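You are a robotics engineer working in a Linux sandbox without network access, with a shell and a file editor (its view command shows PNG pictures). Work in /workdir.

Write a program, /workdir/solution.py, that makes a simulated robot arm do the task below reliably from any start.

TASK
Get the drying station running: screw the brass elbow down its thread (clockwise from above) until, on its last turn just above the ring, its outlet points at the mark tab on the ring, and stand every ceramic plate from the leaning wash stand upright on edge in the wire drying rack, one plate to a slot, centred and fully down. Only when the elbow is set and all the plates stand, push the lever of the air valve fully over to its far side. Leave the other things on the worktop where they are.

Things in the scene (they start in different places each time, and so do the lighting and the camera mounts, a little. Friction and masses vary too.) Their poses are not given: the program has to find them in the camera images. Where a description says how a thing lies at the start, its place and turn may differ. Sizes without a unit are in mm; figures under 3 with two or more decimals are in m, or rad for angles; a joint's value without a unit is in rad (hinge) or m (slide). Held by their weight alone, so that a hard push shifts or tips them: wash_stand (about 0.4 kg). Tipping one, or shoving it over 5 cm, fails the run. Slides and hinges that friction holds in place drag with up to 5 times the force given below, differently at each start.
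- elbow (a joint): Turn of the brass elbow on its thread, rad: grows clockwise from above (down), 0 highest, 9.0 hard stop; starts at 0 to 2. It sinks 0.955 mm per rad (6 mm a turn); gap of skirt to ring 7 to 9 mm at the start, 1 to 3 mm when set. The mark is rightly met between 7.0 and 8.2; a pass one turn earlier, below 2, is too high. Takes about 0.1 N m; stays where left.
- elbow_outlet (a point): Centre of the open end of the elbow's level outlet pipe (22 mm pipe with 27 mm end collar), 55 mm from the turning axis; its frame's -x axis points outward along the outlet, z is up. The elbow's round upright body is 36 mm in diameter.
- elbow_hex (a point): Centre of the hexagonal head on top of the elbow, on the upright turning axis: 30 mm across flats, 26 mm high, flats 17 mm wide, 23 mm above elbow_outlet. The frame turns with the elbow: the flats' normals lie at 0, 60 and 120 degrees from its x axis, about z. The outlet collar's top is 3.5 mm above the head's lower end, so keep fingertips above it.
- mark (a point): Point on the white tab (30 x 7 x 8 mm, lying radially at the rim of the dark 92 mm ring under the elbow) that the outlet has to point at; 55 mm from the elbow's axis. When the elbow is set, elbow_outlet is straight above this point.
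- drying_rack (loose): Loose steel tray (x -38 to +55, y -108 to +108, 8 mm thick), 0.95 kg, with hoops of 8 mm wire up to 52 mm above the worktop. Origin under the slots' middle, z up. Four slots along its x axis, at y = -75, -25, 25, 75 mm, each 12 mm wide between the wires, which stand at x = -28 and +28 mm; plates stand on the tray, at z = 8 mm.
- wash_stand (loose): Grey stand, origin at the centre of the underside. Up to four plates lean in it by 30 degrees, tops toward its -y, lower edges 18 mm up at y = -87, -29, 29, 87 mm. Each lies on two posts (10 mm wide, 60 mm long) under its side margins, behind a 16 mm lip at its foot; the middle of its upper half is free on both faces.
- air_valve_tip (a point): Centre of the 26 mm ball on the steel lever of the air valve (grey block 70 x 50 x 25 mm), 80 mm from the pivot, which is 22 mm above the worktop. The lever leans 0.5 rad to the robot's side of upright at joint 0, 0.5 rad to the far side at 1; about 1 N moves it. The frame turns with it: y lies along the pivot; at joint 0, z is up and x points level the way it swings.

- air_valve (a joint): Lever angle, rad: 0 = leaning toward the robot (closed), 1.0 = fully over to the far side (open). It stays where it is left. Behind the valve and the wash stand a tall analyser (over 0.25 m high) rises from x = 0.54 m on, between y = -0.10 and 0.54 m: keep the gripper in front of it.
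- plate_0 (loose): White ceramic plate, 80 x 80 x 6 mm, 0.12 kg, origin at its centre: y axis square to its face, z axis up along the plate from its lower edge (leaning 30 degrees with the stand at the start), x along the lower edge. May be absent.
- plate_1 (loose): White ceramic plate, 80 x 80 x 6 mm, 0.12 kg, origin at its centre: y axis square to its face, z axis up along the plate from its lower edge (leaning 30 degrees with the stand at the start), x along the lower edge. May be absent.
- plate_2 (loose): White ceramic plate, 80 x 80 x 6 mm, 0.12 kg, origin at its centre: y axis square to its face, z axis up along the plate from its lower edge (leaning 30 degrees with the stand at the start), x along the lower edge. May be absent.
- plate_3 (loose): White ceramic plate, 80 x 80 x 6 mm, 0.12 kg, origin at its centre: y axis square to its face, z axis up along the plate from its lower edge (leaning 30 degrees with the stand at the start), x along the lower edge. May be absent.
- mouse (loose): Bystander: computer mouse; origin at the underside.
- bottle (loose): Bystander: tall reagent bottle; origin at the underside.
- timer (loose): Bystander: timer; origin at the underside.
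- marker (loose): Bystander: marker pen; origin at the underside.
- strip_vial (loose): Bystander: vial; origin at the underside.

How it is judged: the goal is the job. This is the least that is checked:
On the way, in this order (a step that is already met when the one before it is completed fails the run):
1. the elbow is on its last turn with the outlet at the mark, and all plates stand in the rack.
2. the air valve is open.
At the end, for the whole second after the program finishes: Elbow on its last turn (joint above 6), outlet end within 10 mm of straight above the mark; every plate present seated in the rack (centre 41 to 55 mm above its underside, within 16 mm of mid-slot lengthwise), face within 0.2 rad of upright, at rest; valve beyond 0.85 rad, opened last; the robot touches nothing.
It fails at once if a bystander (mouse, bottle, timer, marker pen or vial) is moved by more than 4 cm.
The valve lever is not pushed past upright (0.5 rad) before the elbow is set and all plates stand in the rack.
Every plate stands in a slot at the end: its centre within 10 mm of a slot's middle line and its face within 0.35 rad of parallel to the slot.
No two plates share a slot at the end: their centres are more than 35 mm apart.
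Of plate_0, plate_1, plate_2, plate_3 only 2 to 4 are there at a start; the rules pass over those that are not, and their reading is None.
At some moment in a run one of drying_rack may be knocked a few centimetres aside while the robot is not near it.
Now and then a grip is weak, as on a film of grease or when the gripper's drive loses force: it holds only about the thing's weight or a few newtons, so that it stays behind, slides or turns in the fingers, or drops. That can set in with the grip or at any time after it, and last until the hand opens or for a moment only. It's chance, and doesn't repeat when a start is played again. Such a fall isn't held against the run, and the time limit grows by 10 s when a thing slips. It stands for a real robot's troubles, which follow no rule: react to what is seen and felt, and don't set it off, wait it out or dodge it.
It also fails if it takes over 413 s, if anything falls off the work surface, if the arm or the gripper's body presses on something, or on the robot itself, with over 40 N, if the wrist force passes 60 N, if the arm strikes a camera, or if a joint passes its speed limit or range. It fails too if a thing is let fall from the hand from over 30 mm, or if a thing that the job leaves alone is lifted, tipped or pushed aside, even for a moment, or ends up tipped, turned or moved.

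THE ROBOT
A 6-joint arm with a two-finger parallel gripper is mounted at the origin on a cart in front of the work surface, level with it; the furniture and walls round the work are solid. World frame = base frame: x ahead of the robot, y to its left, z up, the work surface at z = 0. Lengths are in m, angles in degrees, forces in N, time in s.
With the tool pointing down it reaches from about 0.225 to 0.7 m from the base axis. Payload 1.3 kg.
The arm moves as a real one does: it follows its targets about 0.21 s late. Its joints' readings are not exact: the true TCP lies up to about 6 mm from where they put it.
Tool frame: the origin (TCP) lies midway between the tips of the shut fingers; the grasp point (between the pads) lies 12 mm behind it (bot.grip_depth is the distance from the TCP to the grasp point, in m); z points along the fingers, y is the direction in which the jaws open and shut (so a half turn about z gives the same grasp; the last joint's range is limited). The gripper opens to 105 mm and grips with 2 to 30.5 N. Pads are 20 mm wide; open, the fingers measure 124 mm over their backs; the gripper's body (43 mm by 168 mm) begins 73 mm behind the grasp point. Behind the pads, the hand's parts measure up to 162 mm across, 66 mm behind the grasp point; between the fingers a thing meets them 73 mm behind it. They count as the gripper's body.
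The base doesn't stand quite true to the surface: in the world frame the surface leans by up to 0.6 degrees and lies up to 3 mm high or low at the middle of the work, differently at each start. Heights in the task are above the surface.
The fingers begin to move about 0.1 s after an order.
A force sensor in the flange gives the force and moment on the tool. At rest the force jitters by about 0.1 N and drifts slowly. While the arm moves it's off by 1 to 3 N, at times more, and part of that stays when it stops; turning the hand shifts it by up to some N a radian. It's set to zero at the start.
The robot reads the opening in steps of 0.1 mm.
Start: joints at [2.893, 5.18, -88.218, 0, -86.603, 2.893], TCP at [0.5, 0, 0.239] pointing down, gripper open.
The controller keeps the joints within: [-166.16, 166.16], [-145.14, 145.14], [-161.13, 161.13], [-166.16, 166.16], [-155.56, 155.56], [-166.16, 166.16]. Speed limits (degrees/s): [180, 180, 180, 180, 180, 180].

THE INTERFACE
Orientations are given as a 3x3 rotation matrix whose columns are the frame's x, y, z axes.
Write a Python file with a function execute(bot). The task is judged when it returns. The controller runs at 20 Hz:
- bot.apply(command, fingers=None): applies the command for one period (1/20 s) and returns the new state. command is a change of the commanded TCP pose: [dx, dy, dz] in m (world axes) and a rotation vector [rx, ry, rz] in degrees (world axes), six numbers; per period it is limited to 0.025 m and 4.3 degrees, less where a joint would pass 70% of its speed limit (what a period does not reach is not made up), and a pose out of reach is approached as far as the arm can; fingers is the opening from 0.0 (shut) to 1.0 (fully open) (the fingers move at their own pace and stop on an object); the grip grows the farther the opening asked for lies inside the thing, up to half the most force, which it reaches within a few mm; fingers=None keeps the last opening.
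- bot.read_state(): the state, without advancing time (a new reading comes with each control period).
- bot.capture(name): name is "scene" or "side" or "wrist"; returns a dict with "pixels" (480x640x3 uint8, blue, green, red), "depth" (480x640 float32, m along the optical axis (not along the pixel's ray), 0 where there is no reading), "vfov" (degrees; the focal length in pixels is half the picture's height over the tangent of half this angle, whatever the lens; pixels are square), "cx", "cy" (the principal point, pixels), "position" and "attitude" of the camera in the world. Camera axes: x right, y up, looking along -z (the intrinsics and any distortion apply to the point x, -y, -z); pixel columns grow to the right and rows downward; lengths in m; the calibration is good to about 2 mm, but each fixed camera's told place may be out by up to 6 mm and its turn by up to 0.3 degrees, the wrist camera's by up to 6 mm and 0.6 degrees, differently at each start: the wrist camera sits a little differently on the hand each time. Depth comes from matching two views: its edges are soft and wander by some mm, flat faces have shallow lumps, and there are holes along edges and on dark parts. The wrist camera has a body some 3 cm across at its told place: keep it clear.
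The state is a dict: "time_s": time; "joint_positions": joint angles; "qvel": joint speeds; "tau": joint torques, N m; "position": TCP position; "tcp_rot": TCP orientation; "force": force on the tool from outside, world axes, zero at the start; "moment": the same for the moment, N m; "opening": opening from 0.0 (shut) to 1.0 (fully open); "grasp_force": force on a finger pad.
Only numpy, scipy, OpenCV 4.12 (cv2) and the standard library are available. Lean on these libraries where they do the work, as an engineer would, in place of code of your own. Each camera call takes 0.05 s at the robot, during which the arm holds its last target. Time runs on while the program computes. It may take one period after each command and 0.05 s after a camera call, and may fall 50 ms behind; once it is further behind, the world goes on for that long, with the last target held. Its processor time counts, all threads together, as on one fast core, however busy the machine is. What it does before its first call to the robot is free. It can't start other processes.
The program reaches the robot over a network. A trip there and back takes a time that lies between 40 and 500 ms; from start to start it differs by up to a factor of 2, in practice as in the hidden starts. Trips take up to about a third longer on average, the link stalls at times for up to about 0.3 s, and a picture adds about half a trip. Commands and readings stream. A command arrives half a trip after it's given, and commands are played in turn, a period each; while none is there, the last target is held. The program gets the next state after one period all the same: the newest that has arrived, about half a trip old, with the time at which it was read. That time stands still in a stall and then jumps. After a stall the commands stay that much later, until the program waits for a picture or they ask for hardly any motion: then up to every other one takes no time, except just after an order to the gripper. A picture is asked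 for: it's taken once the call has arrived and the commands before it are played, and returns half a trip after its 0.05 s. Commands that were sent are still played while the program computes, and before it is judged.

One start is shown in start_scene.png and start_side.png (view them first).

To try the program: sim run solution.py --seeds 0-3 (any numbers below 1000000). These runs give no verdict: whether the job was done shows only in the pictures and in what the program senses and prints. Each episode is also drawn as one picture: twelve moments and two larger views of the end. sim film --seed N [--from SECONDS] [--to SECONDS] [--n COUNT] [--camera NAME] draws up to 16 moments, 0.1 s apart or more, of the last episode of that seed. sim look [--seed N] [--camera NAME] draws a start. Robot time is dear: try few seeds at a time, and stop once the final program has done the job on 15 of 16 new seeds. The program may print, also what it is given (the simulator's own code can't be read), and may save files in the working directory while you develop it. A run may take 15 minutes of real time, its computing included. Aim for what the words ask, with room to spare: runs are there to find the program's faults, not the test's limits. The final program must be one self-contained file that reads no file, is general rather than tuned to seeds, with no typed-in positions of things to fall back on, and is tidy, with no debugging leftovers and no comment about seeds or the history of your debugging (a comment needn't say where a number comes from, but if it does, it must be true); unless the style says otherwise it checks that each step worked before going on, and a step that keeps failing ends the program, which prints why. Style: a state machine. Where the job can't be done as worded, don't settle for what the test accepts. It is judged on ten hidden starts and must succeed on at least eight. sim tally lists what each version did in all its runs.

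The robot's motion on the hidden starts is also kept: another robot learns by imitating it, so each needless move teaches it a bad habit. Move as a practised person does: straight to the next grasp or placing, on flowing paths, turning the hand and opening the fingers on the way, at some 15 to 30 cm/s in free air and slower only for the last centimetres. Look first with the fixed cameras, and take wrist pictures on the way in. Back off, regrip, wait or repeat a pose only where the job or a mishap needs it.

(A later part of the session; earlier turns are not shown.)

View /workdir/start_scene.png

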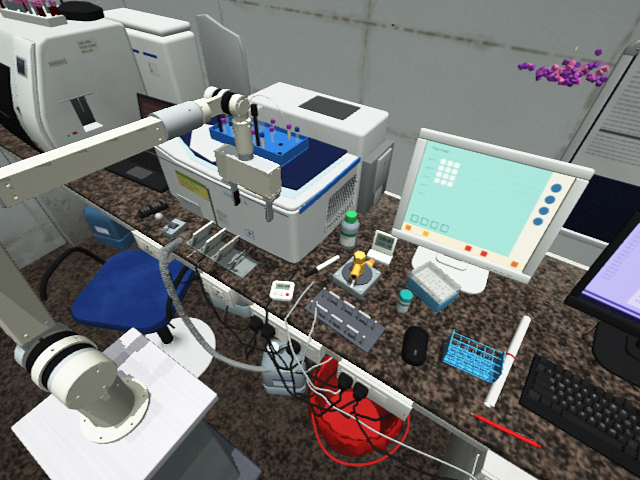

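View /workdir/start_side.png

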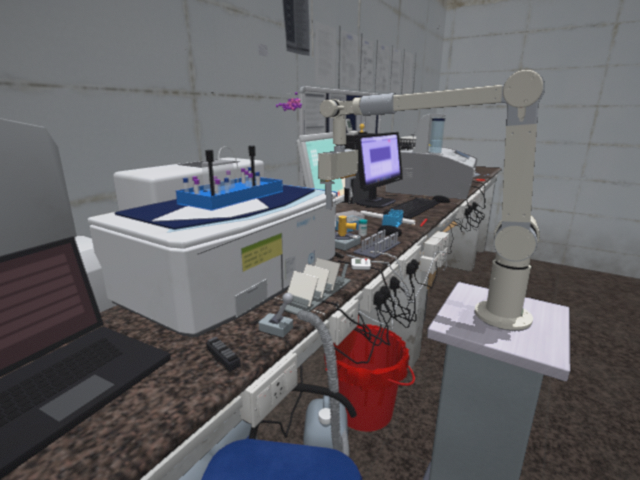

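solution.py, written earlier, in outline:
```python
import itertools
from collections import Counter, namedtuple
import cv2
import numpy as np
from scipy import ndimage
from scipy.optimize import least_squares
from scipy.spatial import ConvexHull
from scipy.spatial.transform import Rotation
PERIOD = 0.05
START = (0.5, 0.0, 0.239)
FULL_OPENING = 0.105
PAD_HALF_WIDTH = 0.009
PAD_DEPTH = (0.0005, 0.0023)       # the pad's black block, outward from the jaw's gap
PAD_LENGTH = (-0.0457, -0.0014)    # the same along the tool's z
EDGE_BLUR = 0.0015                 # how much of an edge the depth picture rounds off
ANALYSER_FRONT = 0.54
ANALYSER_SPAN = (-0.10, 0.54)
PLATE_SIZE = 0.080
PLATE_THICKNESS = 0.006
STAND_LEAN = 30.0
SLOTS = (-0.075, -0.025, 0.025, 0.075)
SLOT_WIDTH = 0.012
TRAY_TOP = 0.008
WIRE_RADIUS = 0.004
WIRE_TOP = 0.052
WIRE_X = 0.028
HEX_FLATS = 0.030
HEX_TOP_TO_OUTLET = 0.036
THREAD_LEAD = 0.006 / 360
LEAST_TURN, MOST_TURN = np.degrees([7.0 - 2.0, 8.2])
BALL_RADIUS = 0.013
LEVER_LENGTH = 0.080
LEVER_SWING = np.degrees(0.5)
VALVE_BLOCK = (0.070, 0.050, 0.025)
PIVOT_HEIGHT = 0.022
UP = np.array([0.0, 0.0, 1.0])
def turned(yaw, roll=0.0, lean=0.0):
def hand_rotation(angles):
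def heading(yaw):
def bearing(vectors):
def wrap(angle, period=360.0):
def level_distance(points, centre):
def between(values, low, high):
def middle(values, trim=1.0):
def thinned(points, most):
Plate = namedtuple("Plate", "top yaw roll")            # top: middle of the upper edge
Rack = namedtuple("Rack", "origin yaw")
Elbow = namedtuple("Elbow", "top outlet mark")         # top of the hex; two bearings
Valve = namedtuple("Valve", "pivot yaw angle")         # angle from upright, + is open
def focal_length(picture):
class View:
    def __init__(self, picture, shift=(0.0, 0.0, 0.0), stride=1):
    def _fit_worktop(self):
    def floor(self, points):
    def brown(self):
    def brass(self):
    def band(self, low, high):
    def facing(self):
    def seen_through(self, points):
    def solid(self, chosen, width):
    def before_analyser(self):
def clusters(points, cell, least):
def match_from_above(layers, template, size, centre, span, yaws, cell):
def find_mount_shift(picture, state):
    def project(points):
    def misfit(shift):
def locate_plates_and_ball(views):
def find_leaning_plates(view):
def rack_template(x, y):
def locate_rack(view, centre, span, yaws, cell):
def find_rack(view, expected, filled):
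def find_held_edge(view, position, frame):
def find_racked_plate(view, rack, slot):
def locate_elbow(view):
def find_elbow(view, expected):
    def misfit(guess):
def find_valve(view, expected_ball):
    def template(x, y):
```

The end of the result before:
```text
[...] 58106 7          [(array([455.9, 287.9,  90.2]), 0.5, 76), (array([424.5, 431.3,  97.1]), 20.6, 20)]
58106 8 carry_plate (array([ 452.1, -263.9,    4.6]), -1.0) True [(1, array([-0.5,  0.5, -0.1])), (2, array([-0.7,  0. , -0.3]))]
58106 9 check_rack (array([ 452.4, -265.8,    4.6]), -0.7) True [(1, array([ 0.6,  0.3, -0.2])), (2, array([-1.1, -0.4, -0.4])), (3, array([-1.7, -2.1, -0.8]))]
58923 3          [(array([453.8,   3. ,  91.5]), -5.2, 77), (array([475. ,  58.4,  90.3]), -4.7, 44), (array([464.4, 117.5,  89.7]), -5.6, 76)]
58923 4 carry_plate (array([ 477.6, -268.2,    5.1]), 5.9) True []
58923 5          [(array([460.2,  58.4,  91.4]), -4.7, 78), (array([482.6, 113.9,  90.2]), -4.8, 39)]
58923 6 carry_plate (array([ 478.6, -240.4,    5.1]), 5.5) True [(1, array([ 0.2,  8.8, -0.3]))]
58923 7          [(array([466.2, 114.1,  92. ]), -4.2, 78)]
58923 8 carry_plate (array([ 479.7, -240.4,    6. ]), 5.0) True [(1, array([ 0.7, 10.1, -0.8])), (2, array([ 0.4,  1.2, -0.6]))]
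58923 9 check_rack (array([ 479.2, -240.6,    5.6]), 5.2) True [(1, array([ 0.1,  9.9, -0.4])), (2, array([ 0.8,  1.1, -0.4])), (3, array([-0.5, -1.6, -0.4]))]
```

```bash
cd /workdir; cat > ik.py <<'E'
from solution import *
np.set_printoptions(precision=0,suppress=True,linewidth=200)
OFF=np.array([[0,.0033,.2234],[0,.0033,.3287],[0,.0034,0],[0,-.0352,.4706],[0,0,.2844],[0,0,0]])
def fk(q):
    M=np.eye(3);p=np.zeros(3)
    for a,s,t,o in zip('zyyzyz',(1,1,-1,1,-1,1),q,OFF):
        M=M@Rotation.from_euler(a,s*t,degrees=True).as_matrix();p=p+M@o
    return p,M*[-1,-1,1]
def ik(p,ang,q):
    R=hand_rotation(ang)
    def f(q):
        a,b=fk(q);return np.r_[(a-p)*5,Rotation.from_matrix(b@R.T).as_rotvec()]
    r=least_squares(f,q);return r.x,r.cost
Q0=np.array([2.893,5.18,-88.218,0,-86.603,2.893])
def path(ws):
    q=Q0;cur=np.r_[START,0,0,0];mx=0;lo=q.copy();hi=q.copy()
    for w in ws:
        w=np.array(w,float);T=max(np.linalg.norm((w-cur)[:3])/.2,np.linalg.norm((w-cur)[3:])/78);n=int(T/.15)+2
        for a in np.linspace(0,1,n+1)[1:]:
            x=cur+a*(w-cur);q2,c=ik(x[:3],x[3:],q);mx=max(mx,abs(q2-q).max()/(T/n));q=q2;lo=np.minimum(lo,q);hi=np.maximum(hi,q)
        cur=w
    return q,round(mx),lo,hi
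if __name__=='__main__':
  for x,y in((.45,0),(.5,-.15),(.45,-.3),(.46,.15)):
    for yaw in(-40,0,40):
      for L in(35,45): print(x,y,yaw,L,*path([(x-.03,y,.15,0,0,20),(x-.04,y,.07,yaw,0,L),(x,y,.008,yaw,0,L)]))
  for y in(-.18,-.42): print(*path([(.44,-.2,.15,0,0,45),(.45,y,.17,-45,0,0),(.5,y,.13,-90,0,-45),(.5,y,.05,-90,0,-45)]))
E
python3 ik.py
```

```text
0.45 0 -40 35 [  20.   -2. -137.  -53.  -39.  100.] 170 [   3.  -28. -141.  -53.  -87.    3.] [ 23.   5. -88.   0. -39. 100.]
0.45 0 -40 45 [  24.   -0. -141.  -72.  -42.  122.] 196 [   3.  -31. -147.  -72.  -87.    3.] [ 28.   5. -88.   0. -42. 122.]
0.45 0 0 35 [   5.  -13. -144.  -11.  -15.   15.] 71 [   3.  -34. -149.  -11.  -87.    3.] [  6.   5. -88.   0. -15.  15.]
0.45 0 0 45 [   1.  -16. -153.  -59.    1.   59.] 293 [   1.  -42. -158.  -59.  -87.    3.] [  7.   5. -88.   0.   1.  59.]
0.45 0 40 35 [ -16.   -2. -130.   47.  -40.  -89.] 177 [ -17.  -28. -136.   -2.  -87.  -89.] [  4.   5. -88.  47. -40.   5.]
0.45 0 40 45 [ -23.   -0. -133.   65.  -44. -110.] 208 [ -25.  -31. -140.   -2.  -87. -110.] [  4.   5. -88.  65. -44.   5.]
0.5 -0.15 -40 35 [  -5.    4. -131.  -52.  -24.   79.] 215 [ -18.  -14. -135.  -52.  -87.  -22.] [  3.   5. -88.   8. -24.  79.]
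0.5 -0.15 -40 45 [  -5.    4. -137.  -90.  -24.  117.] 282 [ -18.  -18. -143.  -90.  -87.  -22.] [  3.   5. -88.   8. -24. 117.]
0.5 -0.15 0 35 [ -21.    3. -126.   34.  -21.  -50.] 80 [ -23.  -13. -132.   -0.  -87.  -50.] [  3.   5. -88.  34. -21.   3.]
0.5 -0.15 0 45 [ -27.    2. -131.   73.  -19.  -92.] 214 [ -28.  -16. -137.   -0.  -87.  -92.] [  3.   5. -88.  73. -19.   3.]
0.5 -0.15 40 35 [ -32.   16. -111.   44.  -51. -100.] 146 [ -35.   -9. -118.   -0.  -87. -100.] [  3.  16. -88.  44. -51.   3.]
0.5 -0.15 40 45 [ -38.   18. -112.   57.  -55. -115.] 164 [ -41.  -10. -121.   -0.  -87. -115.] [  3.  18. -88.  57. -49.   3.]
0.45 -0.3 -40 35 [ -28.    4. -129.  -30.  -14.   39.] 216 [ -40.  -10. -132.  -30.  -87.  -46.] [  3.   5. -88.  15. -14.  39.]
0.45 -0.3 -40 45 [ -37.    3. -136. -149.   -4.  151.] 476 [ -40.  -14. -142. -149.  -87.  -46.] [  3.   5. -88.  17.  -3. 151.]
0.45 -0.3 0 35 [ -44.   10. -118.   45.  -34.  -78.] 90 [ -48.   -5. -121.   -0.  -87.  -78.] [  3.  10. -88.  45. -34.   3.]
0.45 -0.3 0 45 [ -50.   11. -121.   67.  -36. -103.] 159 [ -54.   -5. -125.   -0.  -87. -103.] [  3.  11. -88.  67. -36.   3.]
0.45 -0.3 40 35 [ -49.   25.  -98.   40.  -63. -110.] 127 [ -53.   -5. -109.   -0.  -87. -110.] [  3.  25. -88.  40. -59.   3.]
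0.45 -0.3 40 45 [ -54.   29.  -98.   50.  -68. -120.] 138 [ -58.   -5. -110.   -0.  -87. -120.] [  3.  29. -88.  50. -58.   3.]
0.46 0.15 -40 35 [  39.   11. -123.  -47.  -50.  112.] 144 [   3.  -16. -128.  -47.  -87.    3.] [ 43.  11. -88.   0. -50. 112.]
0.46 0.15 -40 45 [  43.   14. -124.  -60.  -54.  126.] 161 [   3.  -17. -132.  -60.  -87.    3.] [ 48.  14. -88.   0. -51. 126.]
0.46 0.15 0 35 [  29.   -4. -138.  -50.  -21.   72.] 98 [   3.  -21. -142.  -50.  -87.    3.] [ 34.   5. -88.   0. -21.  72.]
0.46 0.15 0 45 [  27.   -5. -145.  -97.  -19.  117.] 211 [   3.  -24. -150.  -97.  -87.    3.] [ 36.   5. -88.   0. -19. 117.]
0.46 0.15 40 35 [  11.   -3. -131.   40.  -26.  -62.] 219 [   3.  -22. -137.  -11.  -87.  -62.] [ 28.   5. -88.  40. -26.  33.]
0.46 0.15 40 45 [   4.   -3. -136.   72.  -26.  -97.] 313 [   3.  -27. -143.  -11.  -87.  -97.] [ 28.   5. -88.  72. -26.  33.]
[-36.  40. -75.  35. -94.  47.] 215 [ -37.  -23. -132.   -4. -100.  -62.] [  3.  40. -73.  41. -39.  52.]
[ -50.   83.   -6.   33. -123.   51.] 122 [ -50.  -23. -132.   -0. -131.  -62.] [  3.  85.   3.  41. -40.  57.]
```

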